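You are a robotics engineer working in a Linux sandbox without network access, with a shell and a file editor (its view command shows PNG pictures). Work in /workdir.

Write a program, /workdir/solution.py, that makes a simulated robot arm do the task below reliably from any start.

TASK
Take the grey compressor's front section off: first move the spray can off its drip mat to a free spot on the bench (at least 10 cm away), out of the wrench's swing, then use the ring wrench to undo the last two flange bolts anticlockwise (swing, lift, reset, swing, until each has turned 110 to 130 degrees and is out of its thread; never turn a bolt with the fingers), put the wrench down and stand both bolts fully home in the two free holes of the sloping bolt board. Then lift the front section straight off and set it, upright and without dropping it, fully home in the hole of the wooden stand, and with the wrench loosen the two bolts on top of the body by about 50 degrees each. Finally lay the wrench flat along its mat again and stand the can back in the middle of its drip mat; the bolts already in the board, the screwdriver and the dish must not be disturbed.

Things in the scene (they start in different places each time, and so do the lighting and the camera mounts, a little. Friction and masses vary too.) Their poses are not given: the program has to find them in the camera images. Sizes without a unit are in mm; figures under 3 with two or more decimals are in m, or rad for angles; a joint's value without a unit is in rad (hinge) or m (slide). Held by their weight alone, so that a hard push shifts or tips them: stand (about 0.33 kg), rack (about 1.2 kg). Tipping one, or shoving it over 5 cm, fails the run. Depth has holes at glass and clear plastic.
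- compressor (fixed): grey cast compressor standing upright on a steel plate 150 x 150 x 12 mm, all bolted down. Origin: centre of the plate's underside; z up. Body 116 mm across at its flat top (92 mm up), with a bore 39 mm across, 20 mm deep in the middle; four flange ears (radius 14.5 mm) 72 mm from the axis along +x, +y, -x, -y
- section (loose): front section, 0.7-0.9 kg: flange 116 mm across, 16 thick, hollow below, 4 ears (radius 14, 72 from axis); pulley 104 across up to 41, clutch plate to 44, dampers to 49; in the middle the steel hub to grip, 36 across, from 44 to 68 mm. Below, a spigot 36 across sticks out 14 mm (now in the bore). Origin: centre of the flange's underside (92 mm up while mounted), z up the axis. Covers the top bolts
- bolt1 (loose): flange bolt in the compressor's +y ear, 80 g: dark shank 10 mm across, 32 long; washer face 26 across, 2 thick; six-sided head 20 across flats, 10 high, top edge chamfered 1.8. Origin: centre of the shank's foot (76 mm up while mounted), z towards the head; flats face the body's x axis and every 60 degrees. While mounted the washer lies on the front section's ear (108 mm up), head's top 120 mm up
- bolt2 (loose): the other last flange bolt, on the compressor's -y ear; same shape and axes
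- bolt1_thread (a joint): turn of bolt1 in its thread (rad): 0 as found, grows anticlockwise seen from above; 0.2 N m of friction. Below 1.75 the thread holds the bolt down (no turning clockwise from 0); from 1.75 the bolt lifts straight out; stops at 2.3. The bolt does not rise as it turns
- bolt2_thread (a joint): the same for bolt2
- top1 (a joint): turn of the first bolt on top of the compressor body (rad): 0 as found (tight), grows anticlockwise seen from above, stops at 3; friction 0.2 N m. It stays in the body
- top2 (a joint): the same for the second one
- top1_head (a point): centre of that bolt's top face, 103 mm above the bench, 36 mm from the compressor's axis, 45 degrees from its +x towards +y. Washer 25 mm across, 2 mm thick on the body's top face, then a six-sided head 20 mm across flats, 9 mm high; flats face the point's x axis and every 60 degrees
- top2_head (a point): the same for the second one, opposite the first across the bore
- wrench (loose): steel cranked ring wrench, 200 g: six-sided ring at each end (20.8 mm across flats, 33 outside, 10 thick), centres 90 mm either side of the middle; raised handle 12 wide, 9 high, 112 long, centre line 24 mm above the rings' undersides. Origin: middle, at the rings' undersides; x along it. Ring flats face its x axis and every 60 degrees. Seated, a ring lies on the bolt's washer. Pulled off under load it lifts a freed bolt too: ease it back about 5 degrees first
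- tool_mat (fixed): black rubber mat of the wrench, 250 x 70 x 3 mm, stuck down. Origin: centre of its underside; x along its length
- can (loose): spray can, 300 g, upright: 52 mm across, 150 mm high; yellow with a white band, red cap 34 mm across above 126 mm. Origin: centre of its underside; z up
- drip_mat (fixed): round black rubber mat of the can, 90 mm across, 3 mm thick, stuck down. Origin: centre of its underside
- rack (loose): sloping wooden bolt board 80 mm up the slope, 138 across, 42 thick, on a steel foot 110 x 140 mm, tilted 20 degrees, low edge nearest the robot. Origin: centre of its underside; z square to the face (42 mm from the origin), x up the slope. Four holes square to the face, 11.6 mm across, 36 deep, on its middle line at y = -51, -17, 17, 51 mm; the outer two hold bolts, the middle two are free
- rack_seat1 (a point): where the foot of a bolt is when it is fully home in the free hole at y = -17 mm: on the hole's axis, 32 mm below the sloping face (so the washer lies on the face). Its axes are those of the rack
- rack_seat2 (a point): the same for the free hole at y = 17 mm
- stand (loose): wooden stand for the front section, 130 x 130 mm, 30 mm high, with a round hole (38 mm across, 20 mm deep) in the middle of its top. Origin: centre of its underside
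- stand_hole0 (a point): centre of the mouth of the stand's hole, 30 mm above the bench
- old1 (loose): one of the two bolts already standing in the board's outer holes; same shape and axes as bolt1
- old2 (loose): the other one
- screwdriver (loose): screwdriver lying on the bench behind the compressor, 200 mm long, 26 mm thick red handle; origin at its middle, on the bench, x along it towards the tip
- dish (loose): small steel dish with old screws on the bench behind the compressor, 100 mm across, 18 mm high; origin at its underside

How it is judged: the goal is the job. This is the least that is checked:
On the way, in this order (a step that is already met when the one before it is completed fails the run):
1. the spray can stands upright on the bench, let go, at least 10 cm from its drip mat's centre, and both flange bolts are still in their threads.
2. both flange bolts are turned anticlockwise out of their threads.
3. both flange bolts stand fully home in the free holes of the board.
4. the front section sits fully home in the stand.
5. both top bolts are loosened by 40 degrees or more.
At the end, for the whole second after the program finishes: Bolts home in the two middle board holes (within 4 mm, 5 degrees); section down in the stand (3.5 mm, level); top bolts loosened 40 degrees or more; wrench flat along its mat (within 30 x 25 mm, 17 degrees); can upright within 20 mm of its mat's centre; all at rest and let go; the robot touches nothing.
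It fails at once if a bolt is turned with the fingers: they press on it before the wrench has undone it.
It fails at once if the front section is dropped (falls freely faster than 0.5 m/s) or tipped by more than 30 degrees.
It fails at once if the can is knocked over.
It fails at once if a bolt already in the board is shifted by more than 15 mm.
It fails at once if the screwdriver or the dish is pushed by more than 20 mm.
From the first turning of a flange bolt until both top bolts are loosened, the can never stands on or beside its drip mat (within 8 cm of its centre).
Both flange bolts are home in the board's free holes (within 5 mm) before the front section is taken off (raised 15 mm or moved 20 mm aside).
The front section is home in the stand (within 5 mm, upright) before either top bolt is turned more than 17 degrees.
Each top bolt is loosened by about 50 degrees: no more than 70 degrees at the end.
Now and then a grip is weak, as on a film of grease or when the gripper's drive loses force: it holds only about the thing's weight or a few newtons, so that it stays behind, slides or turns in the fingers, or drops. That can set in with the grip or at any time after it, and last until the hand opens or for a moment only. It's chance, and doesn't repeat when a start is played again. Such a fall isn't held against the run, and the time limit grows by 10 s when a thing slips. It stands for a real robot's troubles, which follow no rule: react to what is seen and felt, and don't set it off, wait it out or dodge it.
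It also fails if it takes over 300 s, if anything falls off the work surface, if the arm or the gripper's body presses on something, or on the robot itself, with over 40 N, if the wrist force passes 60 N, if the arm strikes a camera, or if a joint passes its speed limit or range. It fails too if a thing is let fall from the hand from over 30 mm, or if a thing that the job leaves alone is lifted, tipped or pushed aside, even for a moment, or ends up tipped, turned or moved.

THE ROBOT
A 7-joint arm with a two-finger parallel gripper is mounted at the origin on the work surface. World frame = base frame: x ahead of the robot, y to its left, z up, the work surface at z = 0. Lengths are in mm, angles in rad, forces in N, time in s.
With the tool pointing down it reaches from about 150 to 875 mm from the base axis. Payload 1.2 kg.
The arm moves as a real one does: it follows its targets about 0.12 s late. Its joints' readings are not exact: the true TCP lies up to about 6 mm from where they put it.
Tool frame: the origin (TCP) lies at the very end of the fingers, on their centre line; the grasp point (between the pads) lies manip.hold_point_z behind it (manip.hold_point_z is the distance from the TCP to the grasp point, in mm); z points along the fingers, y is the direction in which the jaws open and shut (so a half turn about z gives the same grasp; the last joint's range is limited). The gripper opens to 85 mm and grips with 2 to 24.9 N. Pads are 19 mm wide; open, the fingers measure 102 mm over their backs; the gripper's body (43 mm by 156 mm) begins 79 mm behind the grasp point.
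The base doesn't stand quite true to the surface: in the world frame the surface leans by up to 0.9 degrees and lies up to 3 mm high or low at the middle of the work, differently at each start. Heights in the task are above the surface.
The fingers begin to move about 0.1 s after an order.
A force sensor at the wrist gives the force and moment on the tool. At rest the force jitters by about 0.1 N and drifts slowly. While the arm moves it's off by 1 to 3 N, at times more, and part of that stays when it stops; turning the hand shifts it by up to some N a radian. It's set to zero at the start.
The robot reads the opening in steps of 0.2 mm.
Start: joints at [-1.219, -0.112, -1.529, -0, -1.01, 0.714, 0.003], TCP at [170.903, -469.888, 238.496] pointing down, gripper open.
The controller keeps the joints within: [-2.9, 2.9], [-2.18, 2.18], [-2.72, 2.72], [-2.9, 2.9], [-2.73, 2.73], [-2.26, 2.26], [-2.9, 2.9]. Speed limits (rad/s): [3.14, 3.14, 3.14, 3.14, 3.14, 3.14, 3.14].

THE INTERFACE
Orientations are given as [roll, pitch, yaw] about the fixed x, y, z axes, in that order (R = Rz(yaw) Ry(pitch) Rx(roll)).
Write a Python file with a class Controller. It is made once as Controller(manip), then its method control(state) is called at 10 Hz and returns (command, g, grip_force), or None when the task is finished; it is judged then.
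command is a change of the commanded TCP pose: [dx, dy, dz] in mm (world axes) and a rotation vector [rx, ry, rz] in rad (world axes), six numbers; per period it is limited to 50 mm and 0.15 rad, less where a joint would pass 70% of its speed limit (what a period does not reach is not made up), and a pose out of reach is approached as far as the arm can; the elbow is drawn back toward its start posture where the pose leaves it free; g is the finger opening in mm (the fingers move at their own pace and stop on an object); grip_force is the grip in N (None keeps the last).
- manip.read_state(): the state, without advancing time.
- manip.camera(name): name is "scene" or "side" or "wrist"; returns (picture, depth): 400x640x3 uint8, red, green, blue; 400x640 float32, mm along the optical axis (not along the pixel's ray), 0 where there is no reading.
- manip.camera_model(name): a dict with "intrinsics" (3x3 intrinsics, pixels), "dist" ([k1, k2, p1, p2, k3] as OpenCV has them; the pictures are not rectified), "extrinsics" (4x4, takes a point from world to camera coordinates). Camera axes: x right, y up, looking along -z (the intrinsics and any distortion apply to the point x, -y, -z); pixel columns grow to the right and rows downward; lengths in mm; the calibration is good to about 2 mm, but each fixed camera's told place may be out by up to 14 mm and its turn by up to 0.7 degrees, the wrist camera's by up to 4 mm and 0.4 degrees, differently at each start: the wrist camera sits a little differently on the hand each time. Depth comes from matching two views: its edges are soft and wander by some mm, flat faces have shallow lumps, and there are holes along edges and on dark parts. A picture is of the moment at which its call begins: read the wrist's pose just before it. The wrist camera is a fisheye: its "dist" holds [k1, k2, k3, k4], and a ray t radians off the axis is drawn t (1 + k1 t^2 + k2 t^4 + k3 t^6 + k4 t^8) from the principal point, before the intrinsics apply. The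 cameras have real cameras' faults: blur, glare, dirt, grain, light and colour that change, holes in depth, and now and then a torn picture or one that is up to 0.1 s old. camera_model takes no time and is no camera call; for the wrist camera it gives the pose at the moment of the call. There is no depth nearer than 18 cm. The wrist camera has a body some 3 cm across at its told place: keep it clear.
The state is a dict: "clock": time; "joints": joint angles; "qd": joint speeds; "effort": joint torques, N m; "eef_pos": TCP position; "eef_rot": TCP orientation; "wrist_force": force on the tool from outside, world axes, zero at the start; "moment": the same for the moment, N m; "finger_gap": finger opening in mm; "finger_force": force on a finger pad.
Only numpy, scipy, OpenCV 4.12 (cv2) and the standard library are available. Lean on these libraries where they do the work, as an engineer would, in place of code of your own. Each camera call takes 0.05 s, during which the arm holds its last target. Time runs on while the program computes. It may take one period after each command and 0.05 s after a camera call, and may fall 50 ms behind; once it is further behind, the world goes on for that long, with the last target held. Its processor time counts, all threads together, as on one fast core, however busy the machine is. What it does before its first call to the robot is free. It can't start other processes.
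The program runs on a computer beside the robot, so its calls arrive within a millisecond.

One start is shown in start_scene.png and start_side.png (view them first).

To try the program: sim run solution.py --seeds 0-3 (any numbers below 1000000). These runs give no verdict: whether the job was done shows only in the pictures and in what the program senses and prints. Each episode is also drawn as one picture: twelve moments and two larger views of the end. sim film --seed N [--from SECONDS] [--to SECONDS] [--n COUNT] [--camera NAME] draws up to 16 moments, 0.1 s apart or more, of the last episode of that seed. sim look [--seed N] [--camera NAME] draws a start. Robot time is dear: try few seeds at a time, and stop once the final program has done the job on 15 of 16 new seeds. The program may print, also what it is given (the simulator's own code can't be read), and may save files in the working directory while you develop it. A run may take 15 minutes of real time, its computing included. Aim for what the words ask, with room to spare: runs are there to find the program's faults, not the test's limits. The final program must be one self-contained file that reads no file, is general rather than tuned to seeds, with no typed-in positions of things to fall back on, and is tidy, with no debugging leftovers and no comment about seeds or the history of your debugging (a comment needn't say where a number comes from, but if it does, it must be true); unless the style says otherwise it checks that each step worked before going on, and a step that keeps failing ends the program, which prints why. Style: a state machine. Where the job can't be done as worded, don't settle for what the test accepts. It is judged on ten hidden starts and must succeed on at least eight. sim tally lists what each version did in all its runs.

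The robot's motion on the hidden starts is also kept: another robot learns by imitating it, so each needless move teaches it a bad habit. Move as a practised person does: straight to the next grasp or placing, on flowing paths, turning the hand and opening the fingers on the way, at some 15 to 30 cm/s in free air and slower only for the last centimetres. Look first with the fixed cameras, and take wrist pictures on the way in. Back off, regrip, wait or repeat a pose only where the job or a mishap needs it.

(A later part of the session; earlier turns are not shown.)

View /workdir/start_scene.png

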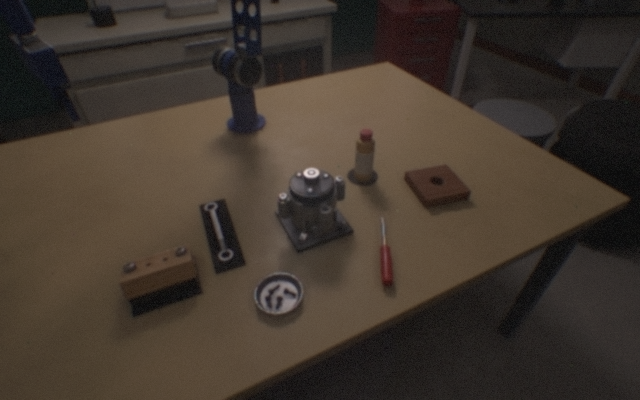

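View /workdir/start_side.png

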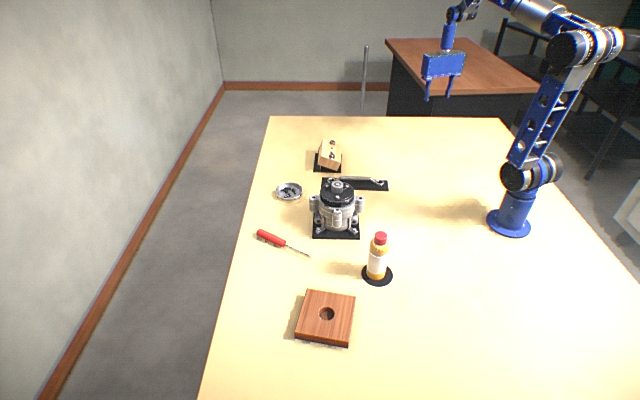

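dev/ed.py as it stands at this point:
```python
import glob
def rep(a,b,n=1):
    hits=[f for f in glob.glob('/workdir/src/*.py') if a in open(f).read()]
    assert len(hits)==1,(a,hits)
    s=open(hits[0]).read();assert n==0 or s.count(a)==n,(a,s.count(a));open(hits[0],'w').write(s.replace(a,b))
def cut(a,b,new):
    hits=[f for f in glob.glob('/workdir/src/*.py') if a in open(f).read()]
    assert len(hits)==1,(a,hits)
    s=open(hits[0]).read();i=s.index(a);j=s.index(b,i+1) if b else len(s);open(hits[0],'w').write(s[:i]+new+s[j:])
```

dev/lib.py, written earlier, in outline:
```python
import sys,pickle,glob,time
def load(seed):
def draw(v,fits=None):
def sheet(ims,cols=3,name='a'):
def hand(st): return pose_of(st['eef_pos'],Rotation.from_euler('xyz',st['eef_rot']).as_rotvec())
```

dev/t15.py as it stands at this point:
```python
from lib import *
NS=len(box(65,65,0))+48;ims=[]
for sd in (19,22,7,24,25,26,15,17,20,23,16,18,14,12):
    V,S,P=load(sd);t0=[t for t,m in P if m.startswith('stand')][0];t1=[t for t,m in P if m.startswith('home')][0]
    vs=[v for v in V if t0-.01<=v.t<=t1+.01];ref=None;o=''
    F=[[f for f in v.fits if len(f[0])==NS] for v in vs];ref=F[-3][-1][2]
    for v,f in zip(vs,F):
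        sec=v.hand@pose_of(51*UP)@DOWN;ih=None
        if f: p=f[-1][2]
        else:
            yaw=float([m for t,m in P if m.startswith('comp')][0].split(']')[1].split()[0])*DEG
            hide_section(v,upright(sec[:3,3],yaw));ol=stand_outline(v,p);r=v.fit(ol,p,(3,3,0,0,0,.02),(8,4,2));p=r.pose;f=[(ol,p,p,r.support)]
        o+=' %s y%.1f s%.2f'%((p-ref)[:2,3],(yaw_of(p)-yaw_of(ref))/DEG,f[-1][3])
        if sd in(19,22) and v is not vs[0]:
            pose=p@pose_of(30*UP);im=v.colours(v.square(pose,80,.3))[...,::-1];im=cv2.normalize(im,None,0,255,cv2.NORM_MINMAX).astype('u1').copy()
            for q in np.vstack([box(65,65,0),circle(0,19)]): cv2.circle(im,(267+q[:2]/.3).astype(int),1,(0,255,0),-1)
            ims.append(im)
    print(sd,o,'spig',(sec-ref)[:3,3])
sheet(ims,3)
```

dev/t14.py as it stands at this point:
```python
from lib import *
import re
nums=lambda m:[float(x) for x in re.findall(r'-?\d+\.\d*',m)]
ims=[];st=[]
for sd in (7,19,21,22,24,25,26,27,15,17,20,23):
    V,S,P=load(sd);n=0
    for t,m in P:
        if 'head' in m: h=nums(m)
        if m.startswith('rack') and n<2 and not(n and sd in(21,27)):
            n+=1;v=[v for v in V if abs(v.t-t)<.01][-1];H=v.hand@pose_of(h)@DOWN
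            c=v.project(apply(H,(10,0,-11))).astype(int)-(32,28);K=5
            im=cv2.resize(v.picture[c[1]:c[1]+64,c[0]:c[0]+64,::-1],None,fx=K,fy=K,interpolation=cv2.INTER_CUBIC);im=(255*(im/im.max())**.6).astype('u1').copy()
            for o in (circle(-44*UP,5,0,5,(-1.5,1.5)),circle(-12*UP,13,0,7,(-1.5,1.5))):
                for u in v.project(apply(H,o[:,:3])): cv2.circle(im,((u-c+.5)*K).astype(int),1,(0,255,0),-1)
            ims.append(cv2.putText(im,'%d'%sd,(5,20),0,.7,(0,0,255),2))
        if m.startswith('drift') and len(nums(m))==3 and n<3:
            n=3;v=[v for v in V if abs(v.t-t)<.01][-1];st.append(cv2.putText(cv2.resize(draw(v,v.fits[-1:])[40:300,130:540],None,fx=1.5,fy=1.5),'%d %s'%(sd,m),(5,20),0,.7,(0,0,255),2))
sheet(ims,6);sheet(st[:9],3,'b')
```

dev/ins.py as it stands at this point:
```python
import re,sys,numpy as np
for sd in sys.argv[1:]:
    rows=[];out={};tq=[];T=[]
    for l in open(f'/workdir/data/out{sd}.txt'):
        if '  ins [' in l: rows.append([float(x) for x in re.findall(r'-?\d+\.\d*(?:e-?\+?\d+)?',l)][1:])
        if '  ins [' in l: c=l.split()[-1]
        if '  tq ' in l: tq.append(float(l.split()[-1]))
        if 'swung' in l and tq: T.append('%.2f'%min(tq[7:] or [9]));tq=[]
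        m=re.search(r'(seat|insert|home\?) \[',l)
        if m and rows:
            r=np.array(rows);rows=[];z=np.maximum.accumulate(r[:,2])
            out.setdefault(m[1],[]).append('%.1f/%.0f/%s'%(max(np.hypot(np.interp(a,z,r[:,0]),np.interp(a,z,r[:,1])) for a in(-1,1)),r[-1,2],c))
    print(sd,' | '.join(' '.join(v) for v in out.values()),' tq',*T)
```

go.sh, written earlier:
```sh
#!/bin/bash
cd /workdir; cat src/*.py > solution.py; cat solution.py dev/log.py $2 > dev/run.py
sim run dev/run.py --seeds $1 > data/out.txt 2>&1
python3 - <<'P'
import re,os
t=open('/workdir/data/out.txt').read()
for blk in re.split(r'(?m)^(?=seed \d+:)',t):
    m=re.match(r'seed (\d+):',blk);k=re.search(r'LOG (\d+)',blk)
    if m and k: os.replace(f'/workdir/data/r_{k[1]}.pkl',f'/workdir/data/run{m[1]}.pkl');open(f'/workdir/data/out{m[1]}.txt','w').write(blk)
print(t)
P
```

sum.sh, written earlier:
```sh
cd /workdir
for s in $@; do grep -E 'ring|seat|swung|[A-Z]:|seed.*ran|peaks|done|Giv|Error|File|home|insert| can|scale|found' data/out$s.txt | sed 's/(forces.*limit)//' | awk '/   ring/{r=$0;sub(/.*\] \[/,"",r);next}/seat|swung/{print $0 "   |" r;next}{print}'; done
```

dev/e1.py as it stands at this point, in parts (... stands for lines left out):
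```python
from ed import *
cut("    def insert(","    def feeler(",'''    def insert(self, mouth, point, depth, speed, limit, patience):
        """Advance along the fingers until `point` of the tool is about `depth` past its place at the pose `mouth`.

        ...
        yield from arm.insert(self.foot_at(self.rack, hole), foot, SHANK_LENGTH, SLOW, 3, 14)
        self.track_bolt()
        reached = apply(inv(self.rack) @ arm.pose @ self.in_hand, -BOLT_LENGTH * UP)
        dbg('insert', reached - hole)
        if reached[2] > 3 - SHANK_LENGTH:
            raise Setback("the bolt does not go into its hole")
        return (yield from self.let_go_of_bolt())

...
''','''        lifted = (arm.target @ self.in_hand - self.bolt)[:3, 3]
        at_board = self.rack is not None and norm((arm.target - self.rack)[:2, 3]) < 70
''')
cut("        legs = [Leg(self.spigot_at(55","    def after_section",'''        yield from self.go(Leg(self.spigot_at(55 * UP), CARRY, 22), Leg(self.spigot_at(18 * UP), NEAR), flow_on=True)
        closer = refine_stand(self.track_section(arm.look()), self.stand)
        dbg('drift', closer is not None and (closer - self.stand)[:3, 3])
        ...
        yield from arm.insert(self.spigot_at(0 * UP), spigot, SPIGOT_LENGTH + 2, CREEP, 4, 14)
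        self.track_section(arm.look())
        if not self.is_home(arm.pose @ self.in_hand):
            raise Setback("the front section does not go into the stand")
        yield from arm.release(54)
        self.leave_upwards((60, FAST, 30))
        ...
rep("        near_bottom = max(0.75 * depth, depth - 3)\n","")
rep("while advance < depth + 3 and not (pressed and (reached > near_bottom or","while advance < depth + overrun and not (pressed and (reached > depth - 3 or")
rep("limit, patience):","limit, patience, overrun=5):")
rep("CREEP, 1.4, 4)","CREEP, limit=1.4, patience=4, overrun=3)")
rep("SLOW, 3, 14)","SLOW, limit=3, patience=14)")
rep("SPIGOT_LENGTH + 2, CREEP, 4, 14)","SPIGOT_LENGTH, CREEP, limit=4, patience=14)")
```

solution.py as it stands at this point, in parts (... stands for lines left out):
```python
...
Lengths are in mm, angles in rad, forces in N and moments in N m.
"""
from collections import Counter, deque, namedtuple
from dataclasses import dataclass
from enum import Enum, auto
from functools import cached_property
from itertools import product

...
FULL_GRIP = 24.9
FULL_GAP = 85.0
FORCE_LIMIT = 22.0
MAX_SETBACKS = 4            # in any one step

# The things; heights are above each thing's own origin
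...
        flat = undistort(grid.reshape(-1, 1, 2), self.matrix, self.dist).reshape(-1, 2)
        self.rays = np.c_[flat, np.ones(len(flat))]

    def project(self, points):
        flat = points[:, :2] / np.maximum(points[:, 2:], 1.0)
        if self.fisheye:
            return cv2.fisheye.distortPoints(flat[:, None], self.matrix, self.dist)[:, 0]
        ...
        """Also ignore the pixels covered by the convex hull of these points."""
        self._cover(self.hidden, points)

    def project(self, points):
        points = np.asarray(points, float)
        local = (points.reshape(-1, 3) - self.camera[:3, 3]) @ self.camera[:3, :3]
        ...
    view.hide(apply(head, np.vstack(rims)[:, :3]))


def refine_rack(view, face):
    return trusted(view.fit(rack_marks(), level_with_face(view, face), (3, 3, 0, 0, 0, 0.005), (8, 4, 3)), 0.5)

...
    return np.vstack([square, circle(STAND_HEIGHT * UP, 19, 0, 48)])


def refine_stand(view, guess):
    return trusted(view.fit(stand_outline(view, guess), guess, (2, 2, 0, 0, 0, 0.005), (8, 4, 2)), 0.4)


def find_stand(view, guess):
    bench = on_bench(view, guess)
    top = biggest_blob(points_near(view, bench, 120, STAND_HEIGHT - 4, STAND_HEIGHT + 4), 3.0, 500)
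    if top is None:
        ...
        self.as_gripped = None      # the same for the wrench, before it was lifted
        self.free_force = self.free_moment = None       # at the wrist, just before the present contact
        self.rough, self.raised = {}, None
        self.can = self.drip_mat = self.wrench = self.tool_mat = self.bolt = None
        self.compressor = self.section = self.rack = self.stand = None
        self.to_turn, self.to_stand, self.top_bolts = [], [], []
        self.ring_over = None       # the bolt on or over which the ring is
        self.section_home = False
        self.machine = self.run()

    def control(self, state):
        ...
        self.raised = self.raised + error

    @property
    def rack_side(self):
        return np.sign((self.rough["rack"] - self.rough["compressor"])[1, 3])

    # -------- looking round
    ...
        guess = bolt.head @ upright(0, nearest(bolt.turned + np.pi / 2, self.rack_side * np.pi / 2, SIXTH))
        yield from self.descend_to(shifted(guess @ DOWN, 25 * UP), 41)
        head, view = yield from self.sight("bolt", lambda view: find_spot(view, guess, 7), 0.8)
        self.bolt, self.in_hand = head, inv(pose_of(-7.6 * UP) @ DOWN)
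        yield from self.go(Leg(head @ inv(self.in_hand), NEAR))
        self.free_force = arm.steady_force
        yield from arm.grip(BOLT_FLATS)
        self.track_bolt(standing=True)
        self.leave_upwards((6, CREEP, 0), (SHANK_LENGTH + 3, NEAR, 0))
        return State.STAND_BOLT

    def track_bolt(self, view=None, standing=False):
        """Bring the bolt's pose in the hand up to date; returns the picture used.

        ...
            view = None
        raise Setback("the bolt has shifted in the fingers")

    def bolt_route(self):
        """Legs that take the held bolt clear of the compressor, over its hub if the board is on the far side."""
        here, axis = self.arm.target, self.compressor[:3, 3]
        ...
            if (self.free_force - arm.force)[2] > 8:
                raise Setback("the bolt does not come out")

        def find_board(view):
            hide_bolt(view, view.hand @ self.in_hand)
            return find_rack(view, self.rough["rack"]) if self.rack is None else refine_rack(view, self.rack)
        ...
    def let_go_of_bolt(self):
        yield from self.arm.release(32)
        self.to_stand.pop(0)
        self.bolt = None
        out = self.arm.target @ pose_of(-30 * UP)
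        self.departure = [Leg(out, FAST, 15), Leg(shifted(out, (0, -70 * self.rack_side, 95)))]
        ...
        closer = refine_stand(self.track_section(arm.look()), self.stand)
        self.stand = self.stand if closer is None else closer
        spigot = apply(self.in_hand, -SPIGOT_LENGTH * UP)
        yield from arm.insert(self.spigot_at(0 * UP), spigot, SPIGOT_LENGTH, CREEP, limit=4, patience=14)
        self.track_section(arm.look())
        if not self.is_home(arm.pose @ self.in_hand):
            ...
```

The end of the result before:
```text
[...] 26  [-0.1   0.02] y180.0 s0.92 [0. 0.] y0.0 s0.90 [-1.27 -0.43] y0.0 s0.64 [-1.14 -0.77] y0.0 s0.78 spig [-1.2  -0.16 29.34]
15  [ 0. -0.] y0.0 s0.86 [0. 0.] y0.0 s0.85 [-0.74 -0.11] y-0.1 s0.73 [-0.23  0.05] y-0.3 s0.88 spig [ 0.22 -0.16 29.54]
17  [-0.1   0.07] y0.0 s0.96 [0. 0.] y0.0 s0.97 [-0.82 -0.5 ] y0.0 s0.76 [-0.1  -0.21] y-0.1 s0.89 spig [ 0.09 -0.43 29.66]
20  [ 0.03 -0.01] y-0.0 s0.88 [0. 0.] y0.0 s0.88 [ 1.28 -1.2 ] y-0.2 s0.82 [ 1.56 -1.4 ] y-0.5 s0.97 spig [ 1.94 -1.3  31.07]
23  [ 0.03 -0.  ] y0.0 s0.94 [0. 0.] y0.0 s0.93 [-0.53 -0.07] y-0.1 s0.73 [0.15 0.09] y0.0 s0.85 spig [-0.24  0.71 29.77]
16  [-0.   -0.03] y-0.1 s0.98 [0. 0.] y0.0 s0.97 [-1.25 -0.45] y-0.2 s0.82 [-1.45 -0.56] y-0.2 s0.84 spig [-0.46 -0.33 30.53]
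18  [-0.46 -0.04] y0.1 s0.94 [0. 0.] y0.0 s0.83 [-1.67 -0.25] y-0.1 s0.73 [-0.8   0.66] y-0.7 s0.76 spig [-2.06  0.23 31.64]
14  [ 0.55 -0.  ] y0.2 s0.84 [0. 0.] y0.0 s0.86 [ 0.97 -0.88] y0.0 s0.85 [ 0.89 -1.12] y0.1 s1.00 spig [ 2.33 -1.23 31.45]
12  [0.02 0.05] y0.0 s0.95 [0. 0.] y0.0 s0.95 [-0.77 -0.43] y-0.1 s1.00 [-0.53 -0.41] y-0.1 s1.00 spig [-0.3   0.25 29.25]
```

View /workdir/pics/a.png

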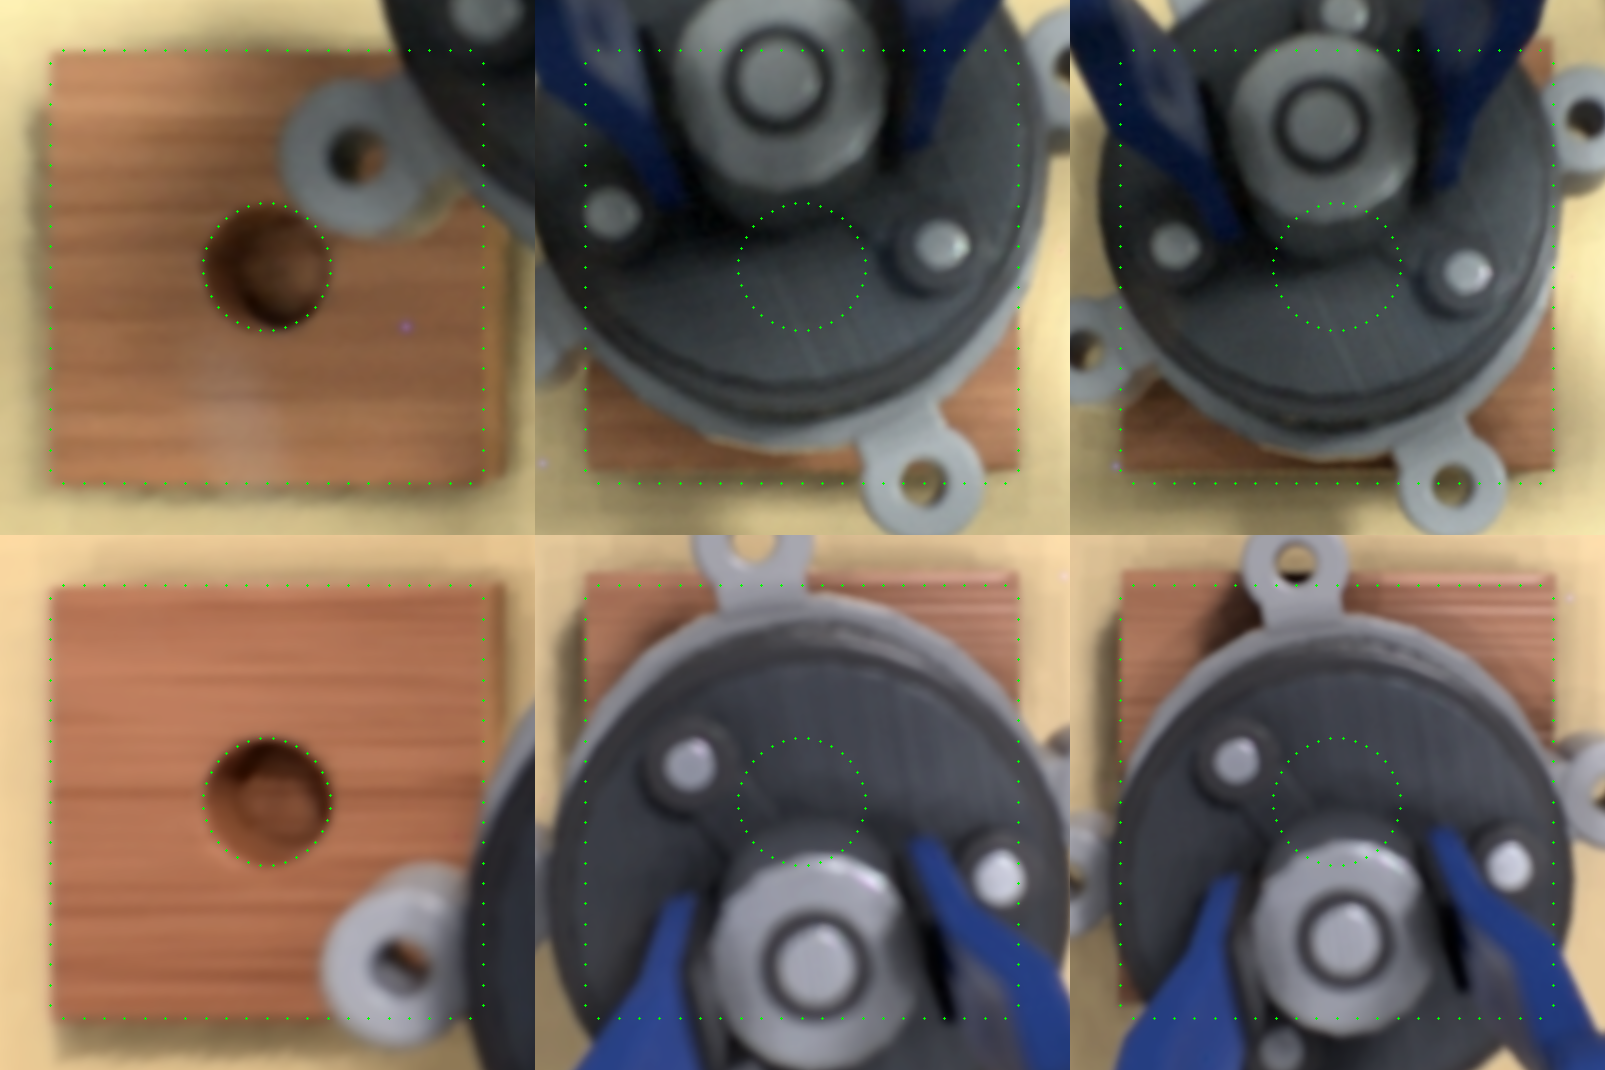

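```bash
cd /workdir; cat > dev/e1.py <<'E'
from ed import *
rep('''    def project(self, points):
        points = np.asarray''','''    def by_redness(self):
        """The same view with redness for brightness, in which shadows and glints hardly show."""
        view = copy(self)
        view.image = np.dstack(3 * [200 * (self.image[..., 0] + 5) / (self.image[..., 1] + 5) - 100])
        return view

    def project(self, points):
        points = np.asarray''')
rep("200 * (self.image[..., 0] + 5) / (self.image[..., 1] + 5) - 100","200 * ((self.image[..., 0] + 5) / (self.image[..., 1] + 5)) ** 2")
rep("from dataclasses","from copy import copy\nfrom dataclasses")
cut("def refine_stand","def find_stand",'''def refine_stand(view, guess):
    """The stand from what shows of its reddish top round the held section."""
    return trusted(view.by_redness().fit(box(65, 65, STAND_HEIGHT, 1), guess, (1, 1, 0, 0, 0, 0.005), (6, 4, 3)), 0.6)


''')
rep('''def refine_rack''','''def find_foot(view, head):
    """A held bolt with its lean, from the dark arc of its foot that shows beyond the washer."""
    towards_eye = bearing(apply(inv(head), view.camera[:3, 3]))
    arc = circle(-BOLT_LENGTH * UP, 4.5, -1, 14, (towards_eye - 1.1, towards_eye + 1.1))
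    return trusted(view.fit(arc, head, (0, 0, 0, 0.02, 0.02, 0), (5, 3, 2)), 0.7)


def refine_rack''')
E
python3 dev/e1.py
cat > dev/t15.py <<'E'
from lib import *
NS=len(box(65,65,0))+48;ims=[]
for sd in (19,22,7,24,25,26,15,17,20,23,16,18,14,12,6,8,9,10,11,13):
    V,S,P=load(sd);t0=[t for t,m in P if m.startswith('stand')][0];t1=[t for t,m in P if m.startswith('home')][0]
    vs=[v for v in V if t0-.01<=v.t<=t1+.01];o=''
    F=[[f for f in v.fits if len(f[0])==NS] for v in vs];ref=F[-3][-1][2]
    yaw=float([m for t,m in P if m.startswith('comp')][0].split(']')[1].split()[0])*DEG
    for v in vs[-2:]:
        sec=v.hand@pose_of(51*UP)@DOWN;hide_section(v,upright(sec[:3,3],yaw));t=time.process_time()
        r=v.by_redness().fit(box(65,65,30,1),ref,(1,1,0,0,0,.005),(6,4,3));o+=' %s s%.2f'%((r.pose-ref)[:2,3],r.support)
    print(sd,o,'old',(F[-2][-1][2]-ref)[:2,3],'spig',(sec-ref)[:3,3])
E
python3 dev/t15.py
sed -i 's/            for o in (circle(-44\*UP,5,0,5,(-1.5,1.5)),.*/            H2=find_foot(v,H);print(sd,H2 is not None and apply(inv(H)@H2,-44*UP)[:2],end=";");H=H if H2 is None else H2\n            for o in (circle(-44*UP,4.5,0,7,(-1.3,1.3)),)[H2 is None:]:/' dev/t14.py; python3 dev/t14.py
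```

View /workdir/pics/a.png

```text
19  [-0.05 -0.24] s0.91 [-0.27 -0.65] s0.88 old [3.64 0.56] spig [ 3.14 -0.75 42.89]
22  [ 0.73 -1.45] s0.96 [ 0.41 -1.84] s0.91 old [-3.63 -2.44] spig [-3.03 -2.47 44.44]
7  [-0.56 -0.35] s0.96 [-0.39 -0.4 ] s0.94 old [-1.91 -0.78] spig [-0.91 -0.9  30.1 ]
24  [ 0.64 -0.81] s1.00 [ 0.63 -1.63] s0.95 old [ 0.73 -0.86] spig [-0.22 -1.36 36.79]
25  [ 0.99 -0.68] s1.00 [0.36 0.65] s0.97 old [0.34 1.87] spig [ 1.08  2.04 31.13]
26  [-0.48 -0.51] s0.96 [ 0.02 -0.26] s0.92 old [-1.27 -0.43] spig [-1.2  -0.16 29.34]
15  [-1.03 -0.06] s0.96 [-0.56  0.1 ] s0.97 old [-0.74 -0.11] spig [ 0.22 -0.16 29.54]
17  [-0.49 -0.31] s0.83 [-0.15 -0.17] s0.87 old [-0.82 -0.5 ] spig [ 0.09 -0.43 29.66]
20  [ 1.26 -1.42] s1.00 [ 1.68 -1.67] s0.95 old [ 1.28 -1.2 ] spig [ 1.94 -1.3  31.07]
23  [-0.66  0.28] s0.96 [-0.15  0.34] s0.97 old [-0.53 -0.07] spig [-0.24  0.71 29.77]
16  [ 0.48 -0.82] s1.00 [ 0.42 -0.98] s0.97 old [-1.25 -0.45] spig [-0.46 -0.33 30.53]
18  [-0.87 -0.81] s0.93 [-0.31  0.25] s0.97 old [-1.67 -0.25] spig [-2.06  0.23 31.64]
14  [ 0.91 -0.84] s1.00 [ 0.95 -1.15] s1.00 old [ 0.97 -0.88] spig [ 2.33 -1.23 31.45]
12  [-0.9  -0.41] s1.00 [-0.52 -0.4 ] s1.00 old [-0.77 -0.43] spig [-0.3   0.25 29.25]
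6  [-0.58  0.26] s0.90 [-0.24  0.15] s0.89 old [-0.09  0.06] spig [ 2.35  0.18 29.85]
8  [-0.75  0.32] s0.90 [ 0.18 -0.58] s0.97 old [-0.97  0.58] spig [-0.36  0.51 31.08]
9  [ 0.45 -1.93] s0.97 [ 0.99 -2.16] s0.94 old [-0.06 -2.19] spig [ 1.42 -2.26 31.38]
10  [-0.28 -0.41] s0.85 [ 0.35 -0.39] s0.94 old [-1.35 -0.82] spig [-0.23 -0.89 29.69]
11  [-0.59  0.55] s0.96 [-0.29  0.36] s0.97 old [-0.9   0.55] spig [-0.15  0.55 30.18]
13  [ 0.57 -0.89] s0.97 [ 0.68 -0.95] s0.94 old [ 0.8  -0.73] spig [ 2.26 -1.17 30.82]
7 [-0.26 -0.14];7 [-0.22 -0.17];19 False;19 [0.19 0.08];21 [ 1.18 -1.67];22 [ 0.74 -0.53];22 [0.19 0.18];24 [ 1.57 -0.42];24 [ 0.45 -0.06];25 [ 0.04 -0.05];25 [ 0.08 -0.03];26 [ 0.09 -0.19];26 [ 0.01 -0.05];27 [-0.81  1.75];15 [0.33 0.12];15 [0.16 0.05];17 [-0.57  0.8 ];17 [0.25 0.04];20 [-0.03 -0.07];20 [ 0.26 -0.08];23 False;23 [-0.06 -0.07];
```

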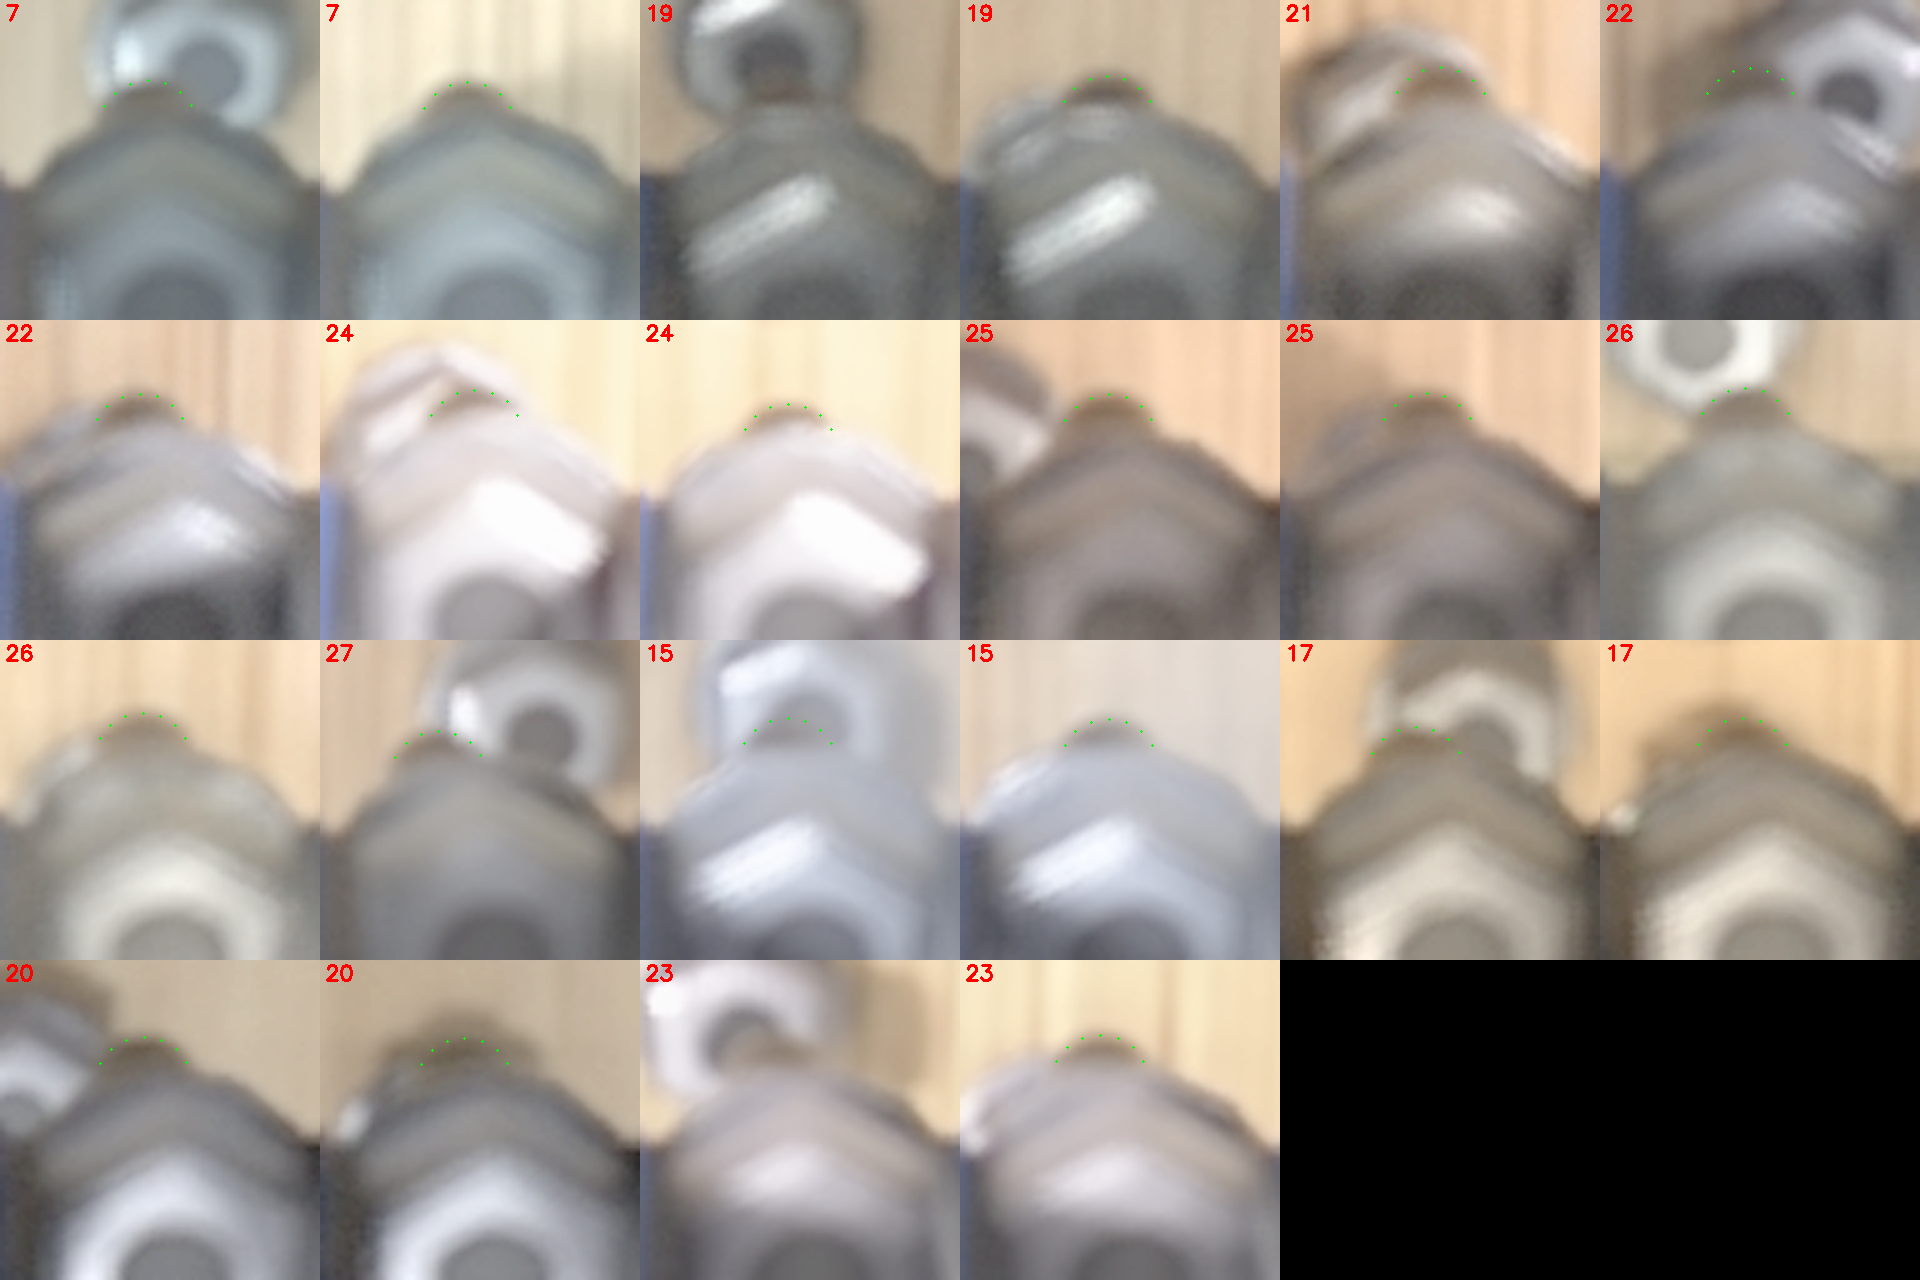

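```bash
cd /workdir; cat > dev/e1.py <<'E'
from ed import *
cut("    def insert(","    def feeler(",'''    def insert(self, mouth, point, depth, speed, limit, overrun=5):
        """Advance along the fingers until `point` of the tool is about `depth` past its place at the pose `mouth`.

        Returns whether a force of `limit` ended the move. The hand slows down towards the mouth
        but does not stop, because joints that stop stick and then jerk it aside.
        """
        rest, miss, caught, pressed = self.steady_force, np.zeros(2), 0, False
        offset = apply(inv(mouth) @ self.target, point) - point
        advance, reached, share = offset[2], offset, 1.0
        while advance < depth + overrun and not (pressed and (reached[2] > depth - 3 or caught > 2)):
            if pressed:
                advance = reached[2] + 0.5
            elif -4 < reached[2] < 0 and norm(reached[:2]) > 1.2:
                advance += PERIOD * TOUCH / 2
            elif reached[2] < 3:
                advance += PERIOD * np.clip(TOUCH - 3 * advance, TOUCH, speed)
            else:
                advance += PERIOD * np.clip(5 * (depth - advance), TOUCH, min(speed, SLOW))
            share = max(share - 0.25, 0)
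            yield from self.step(mouth @ pose_of((*share * offset[:2] - np.clip(0.25 * miss, -1, 1), advance)))
            reached = apply(inv(mouth) @ self.pose, point) - point
            miss = (miss + reached[:2] * (share == 0 and reached[2] < 2)) / 2
            pressed = (rest - self.force) @ mouth[:3, 2] > limit and advance > -3
            caught += int(pressed)
            dbg('   ins', reached, (self.force - rest) @ mouth[:3, :3], caught)
        yield from self.relax()
        return pressed

''')
rep("MAX_SETBACKS = 4 ","MAX_SETBACKS = 6 ")
rep("pose_of(-7.6 * UP) @ DOWN","pose_of(-8.3 * UP) @ DOWN")
rep("self.track_bolt(standing=True)","self.track_bolt(arm.look(), standing=True)")
cut("    def track_bolt(","    def bolt_route",'''    def track_bolt(self, view, standing=False):
        """Bring the place of the bolt's head in the hand up to date, unless its spot is too deep in shadow.

        The spot gives only a line of sight: a standing bolt's height is known, a hanging one can only slide down.
        """
        head = find_spot(view, view.hand @ self.in_hand, 4.5)
        if head is not None:
            eye, spot = apply(inv(view.hand), [view.camera[:3, 3], head[:3, 3]])
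            known = 2 if standing else 0
            self.in_hand[:3, 3] = eye + (spot - eye) * (self.in_hand[known, 3] - eye[known]) / (spot - eye)[known]
        dbg('   head', self.in_hand[:3, 3], head is not None)

''')
cut("        def find_board(view):","        dbg('insert'",'''        def find_board(finder, guess, view):
            hide_bolt(view, view.hand @ self.in_hand)
            return finder(view, guess)

        route, face, self.rack = self.bolt_route(), self.rack, None
        if face is None:
            rough = self.rough["rack"]
            vantage = self.foot_at(rough @ pose_of(60 * UP, (0, -RACK_SLOPE, 0)), (0, -45 * side, 66))
            yield from self.go(*route, Leg(vantage, CARRY), until=check_pull)
            face, _ = yield from self.sight("board", partial(find_board, find_rack, rough))
            route = []
        yield from self.go(*route, Leg(self.foot_at(face, hole + (0, -2 * side, 46)), CARRY), until=check_pull)
        self.rack, _ = yield from self.sight("board", partial(find_board, refine_rack, face), 0.5)
        dbg('rack', self.rack[:3, 3], (self.rack - face)[:3, 3])
        view = arm.look()
        self.track_bolt(view)
        leaning = find_foot(view, view.hand @ self.in_hand)
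        dbg('lean', leaning is not None and apply(inv(view.hand @ self.in_hand) @ leaning, -44 * UP)[:2])
        self.in_hand = self.in_hand if leaning is None else inv(view.hand) @ leaning
        foot, aim = apply(self.in_hand, -BOLT_LENGTH * UP), hole + self.aim_offset
        yield from self.go(Leg(self.foot_at(self.rack, aim + 36 * UP), BRISK, 5),
                           Leg(self.foot_at(self.rack, aim + 14 * UP), NEAR), flow_on=True)
        yield from arm.insert(self.foot_at(self.rack, aim), foot, SHANK_LENGTH, SLOW, limit=3.5)
        self.track_bolt(arm.look())
        reached = apply(inv(self.rack) @ arm.pose @ self.in_hand, -BOLT_LENGTH * UP)
''')
rep('''            raise Setback("the bolt does not go into its hole")''','''            self.misses += 1
            raise Setback("the bolt does not go into its hole")''')
rep('''            raise Setback("the front section does not go''','''            self.misses += 1
            raise Setback("the front section does not go''')
rep("        self.bolt = None\n","        self.bolt, self.misses = None, 0\n")
rep("        self.section_home = False\n","        self.misses = 0             # how often the held thing has missed its hole\n        self.section_home = False\n")
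rep('''    @property
    def rack_side''','''    @property
    def aim_offset(self):
        """After repeated misses, try round about the place where a hole is seen."""
        return 1.5 * (self.misses > 1) * along(self.misses * 144 * DEG)

    @property
    def rack_side''')
rep("import cached_property","import cached_property, partial")
rep("Leg(self.spigot_at(55 * UP), CARRY, 22), Leg(self.spigot_at(18 * UP), NEAR), flow_on=True)","Leg(self.spigot_at(55 * UP), CARRY, 22), Leg(self.spigot_at(18 * UP), SLOW), flow_on=True)")
rep("self.spigot_at(0 * UP), spigot, SPIGOT_LENGTH, CREEP, limit=4, patience=14)","self.spigot_at(self.aim_offset), spigot, SPIGOT_LENGTH, CREEP, limit=4)")
rep("CREEP, limit=1.4, patience=4, overrun=3)","SLOW, limit=1.4, overrun=3)")
E
python3 dev/e1.py; sed -i 's/|scale|/|scale|lean|/' dev/sum.sh
S="19 21 22 27 28 29 30 31"; dev/go.sh ${S// /,} >/dev/null; python3 dev/ins.py $S; bash dev/sum.sh $S | grep -v -E 'swung|seat.*True|scale'
```

```text
19 1.4/10/1 0.6/10/1 0.1/11/1 0.2/11/1 0.2/10/1 1.3/10/1 | 0.1/31/1 0.2/32/1 | 0.8/14/1  tq 0.23 0.19 0.15 0.16 0.18 0.25
21 0.8/12/0 0.9/10/1 2.4/10/1 1.5/11/1 2.7/12/0 0.1/10/1 1.9/9/1 | 0.3/34/1 0.1/33/1 | 1.3/13/1  tq 0.22 0.28 0.17 0.23 0.17 0.29
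22 1.4/9/1 1.3/10/1 1.5/11/1 1.2/12/2 1.0/11/0 0.7/11/0 | 0.2/32/1 0.1/32/1 | 1.3/13/1  tq 0.24 0.25 0.15 0.19 0.17 0.14
27 1.5/11/1 0.7/11/1 0.4/12/0 0.7/12/0 0.3/10/0 1.5/10/1 | 0.9/1/3 0.3/32/1 0.1/32/1 | 0.9/14/1  tq 0.22 0.26 0.15 0.17 0.20 0.19
28 0.4/11/1 2.0/11/2 1.3/10/1 0.4/9/1 1.9/10/1 1.2/10/1 | 0.1/32/1 0.5/32/1 | 0.4/13/1  tq 0.17 0.20 0.24 0.24 0.22 0.27
29 0.1/10/1 0.7/10/1 0.1/9/1 0.8/8/1 0.4/11/0 0.5/11/1 | 0.6/32/1 0.2/32/1 | 0.8/13/1  tq 0.17 0.18 0.21 0.25 0.18 0.24
30 1.0/12/0 1.3/9/1 2.1/9/1 0.1/10/1 0.4/11/1 0.1/9/1 0.1/9/1 | 0.1/31/1 1.3/32/1 | 0.9/13/1  tq 0.30 0.26 0.24 0.17 0.19 0.15
31 1.5/8/1 0.4/12/1 1.2/12/0 0.8/12/0 1.6/11/1 0.5/9/1 | 0.3/32/1 0.3/32/1 | 3.7/14/1  tq 0.19 0.18 0.20 0.18 0.13 0.17
seed 19: ran (108.94 s, 0.44 s of it while the program computed)
  peaks : {'wrist_N': 9.72, 'joint_speed': 0.48}
      12.7 LOCATE_BOLTS: the grip has gone weak
      14.3 found [488.22 214.66   4.51] 0.8916363136050609
      49.8 STAND_BOLT: the grip has gone weak
      56.3 lean [-0.06  0.11]
      58.9 insert [  0.07  -0.3  -31.07]
      65.5 lean [0.1  0.22]
      68.3 insert [  0.21  -0.63 -32.1 ]
      79.4 home? [-0.01 -0.18 29.74] 0.11344681879024404
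     107.5 can [0.22 0.19 0.69]
     107.5 Job done.
seed 21: ran (121.15 s, 0.35 s of it while the program computed)
  peaks : {'wrist_N': 10.16, 'joint_speed': 0.47}
      18.3 seat [ 0.72  0.09 -8.07] [ 0.24 -0.45] False   | 0.01 -4.33  0.19]
      18.3 SEAT_RING: the wrench gives way in the fingers
      23.4 found [464.49 215.22   6.6 ] 0.7287519585435782
      49.1 seat [ -0.43  -0.47 -11.03] [-0.64 -0.3 ] False   |-0.   -0.11  0.08]
      61.0 lean [ 0.86 -0.7 ]
      64.0 insert [ -0.19   0.46 -30.22]
      71.5 lean [ 0.15 -0.12]
      74.3 insert [  0.     0.03 -32.26]
      79.7 SET_SECTION: it slid out of the fingers
      81.0 found [588.42   9.02  95.45] 0.7295687984180382
      90.0 home? [ 0.48  0.73 30.48] 0.1274208658096755
     119.8 can [-0.81 -1.46  0.54]
     119.8 Job done.
seed 22: ran (108.81 s, 0.51 s of it while the program computed)
  peaks : {'wrist_N': 9.92, 'joint_speed': 0.47}
      50.2 lean [ 0.29 -0.34]
      52.9 insert [ -0.16  -0.21 -31.96]
      57.1 STAND_BOLT: the grip has gone weak
      63.7 lean [ 0.14 -0.15]
      66.4 insert [ -0.1   -0.03 -32.25]
      77.5 home? [-0.73 -0.36 30.85] 0.21774037414324734
      87.5 seat [  0.39  -0.14 -10.49] [-0.  -0.4] False   |-0.   -0.21 -0.05]
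      93.8 seat [  0.32  -0.56 -11.16] [ 0.07 -0.48] False   |-0.    0.34 -0.17]
     107.4 can [-1.31 -0.8   1.26]
     107.4 Job done.
seed 27: ran (110.36 s, 0.46 s of it while the program computed)
  peaks : {'wrist_N': 9.47, 'joint_speed': 0.48}
      12.7 LOCATE_BOLTS: the grip has gone weak
      14.3 found [464.54 214.84   7.93] 0.9395621519338272
      35.6 seat [  0.86  -0.39 -10.32] [ 0.47 -0.13] False   |-0.   -0.03 -0.07]
      41.2 seat [  0.12  -0.64 -10.3 ] [-0.31 -0.57] False   |-0.   -0.14  0.07]
      54.0 lean [-0.6   0.98]
      55.9 insert [ 0.42 -0.8  -0.58]
      55.9 STAND_BOLT: the bolt does not go into its hole
      57.8 lean [-0.17  0.16]
      60.6 insert [ -0.59  -0.59 -31.7 ]
      66.8 lean [-0.08  0.06]
      69.6 insert [ -0.47  -0.41 -32.1 ]
      80.8 home? [-0.15 -0.11 30.26] 0.6666346455281611
      89.4 seat [ 0.44 -0.62 -9.82] [ 0.06 -0.54] False   |-0.   -0.24  0.1 ]
     109.0 can [ 0.19 -0.81  1.78]
     109.0 Job done.
seed 28: ran (102.65 s, 0.25 s of it while the program computed)
  peaks : {'wrist_N': 10.16, 'joint_speed': 0.46}
      50.3 lean [0.49 0.05]
      53.1 insert [ -0.16  -0.11 -32.12]
      59.5 lean [ 0.47 -0.29]
      62.2 insert [ -0.01   0.02 -31.51]
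      73.2 home? [ 0.34  0.45 30.88] 0.37814613030979066
     101.2 can [1.61 0.84 0.06]
     101.2 Job done.
seed 29: ran (102.32 s, 0.22 s of it while the program computed)
  peaks : {'wrist_N': 9.42, 'joint_speed': 0.46}
      50.0 lean [ 0.29 -0.42]
      52.8 insert [ -0.2   -0.22 -32.13]
      59.1 lean [0.21 0.21]
      61.9 insert [  0.2    0.03 -31.7 ]
      72.9 home? [-0.82 -0.71 30.22] 0.37876773403560104
      81.8 seat [ 0.13 -0.2  -9.44] [ 0.2  -0.19] False   | 0.   -1.    0.48]
     100.9 can [ 0.54  0.96 -0.63]
     100.9 Job done.
seed 30: ran (118.32 s, 0.33 s of it while the program computed)
  peaks : {'wrist_N': 9.9, 'joint_speed': 0.48}
      18.6 seat [ 0.93 -0.02 -6.42] [ 0.89 -0.21] False   | 0.01 -5.64  0.55]
      18.6 SEAT_RING: the wrench gives way in the fingers
      23.5 found [478.05 211.6    0.32] 0.591531840860797
      57.9 STAND_BOLT: the grip has gone weak
      63.5 lean [-0.02 -0.08]
      66.1 insert [ -0.01   0.04 -31.22]
      73.7 lean [ 0.05 -0.54]
      76.6 insert [ -0.13   0.06 -32.14]
      87.4 home? [ 0.09 -0.31 31.59] 0.06246386055982258
     116.9 can [-0.25  0.12  0.78]
     116.9 Job done.
seed 31: ran (102.81 s, 0.51 s of it while the program computed)
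  peaks : {'wrist_N': 8.43, 'joint_speed': 0.48}
      31.8 seat [  0.15  -0.15 -10.89] [0.36 0.07] False   | 0.   -0.92  0.52]
      37.5 seat [  0.17  -0.88 -10.88] [ 0.12 -0.57] False   | 0.   -0.87  0.44]
      50.3 lean [0.5  0.05]
      53.1 insert [ -0.36  -0.07 -31.53]
      59.3 lean [ 0.55 -0.02]
      62.1 insert [  0.16   0.16 -31.97]
      73.2 home? [ 0.29  0.2  30.3 ] 0.5821247131167924
     101.4 can [ 0.75 -0.53  0.1 ]
     101.4 Job done.
```

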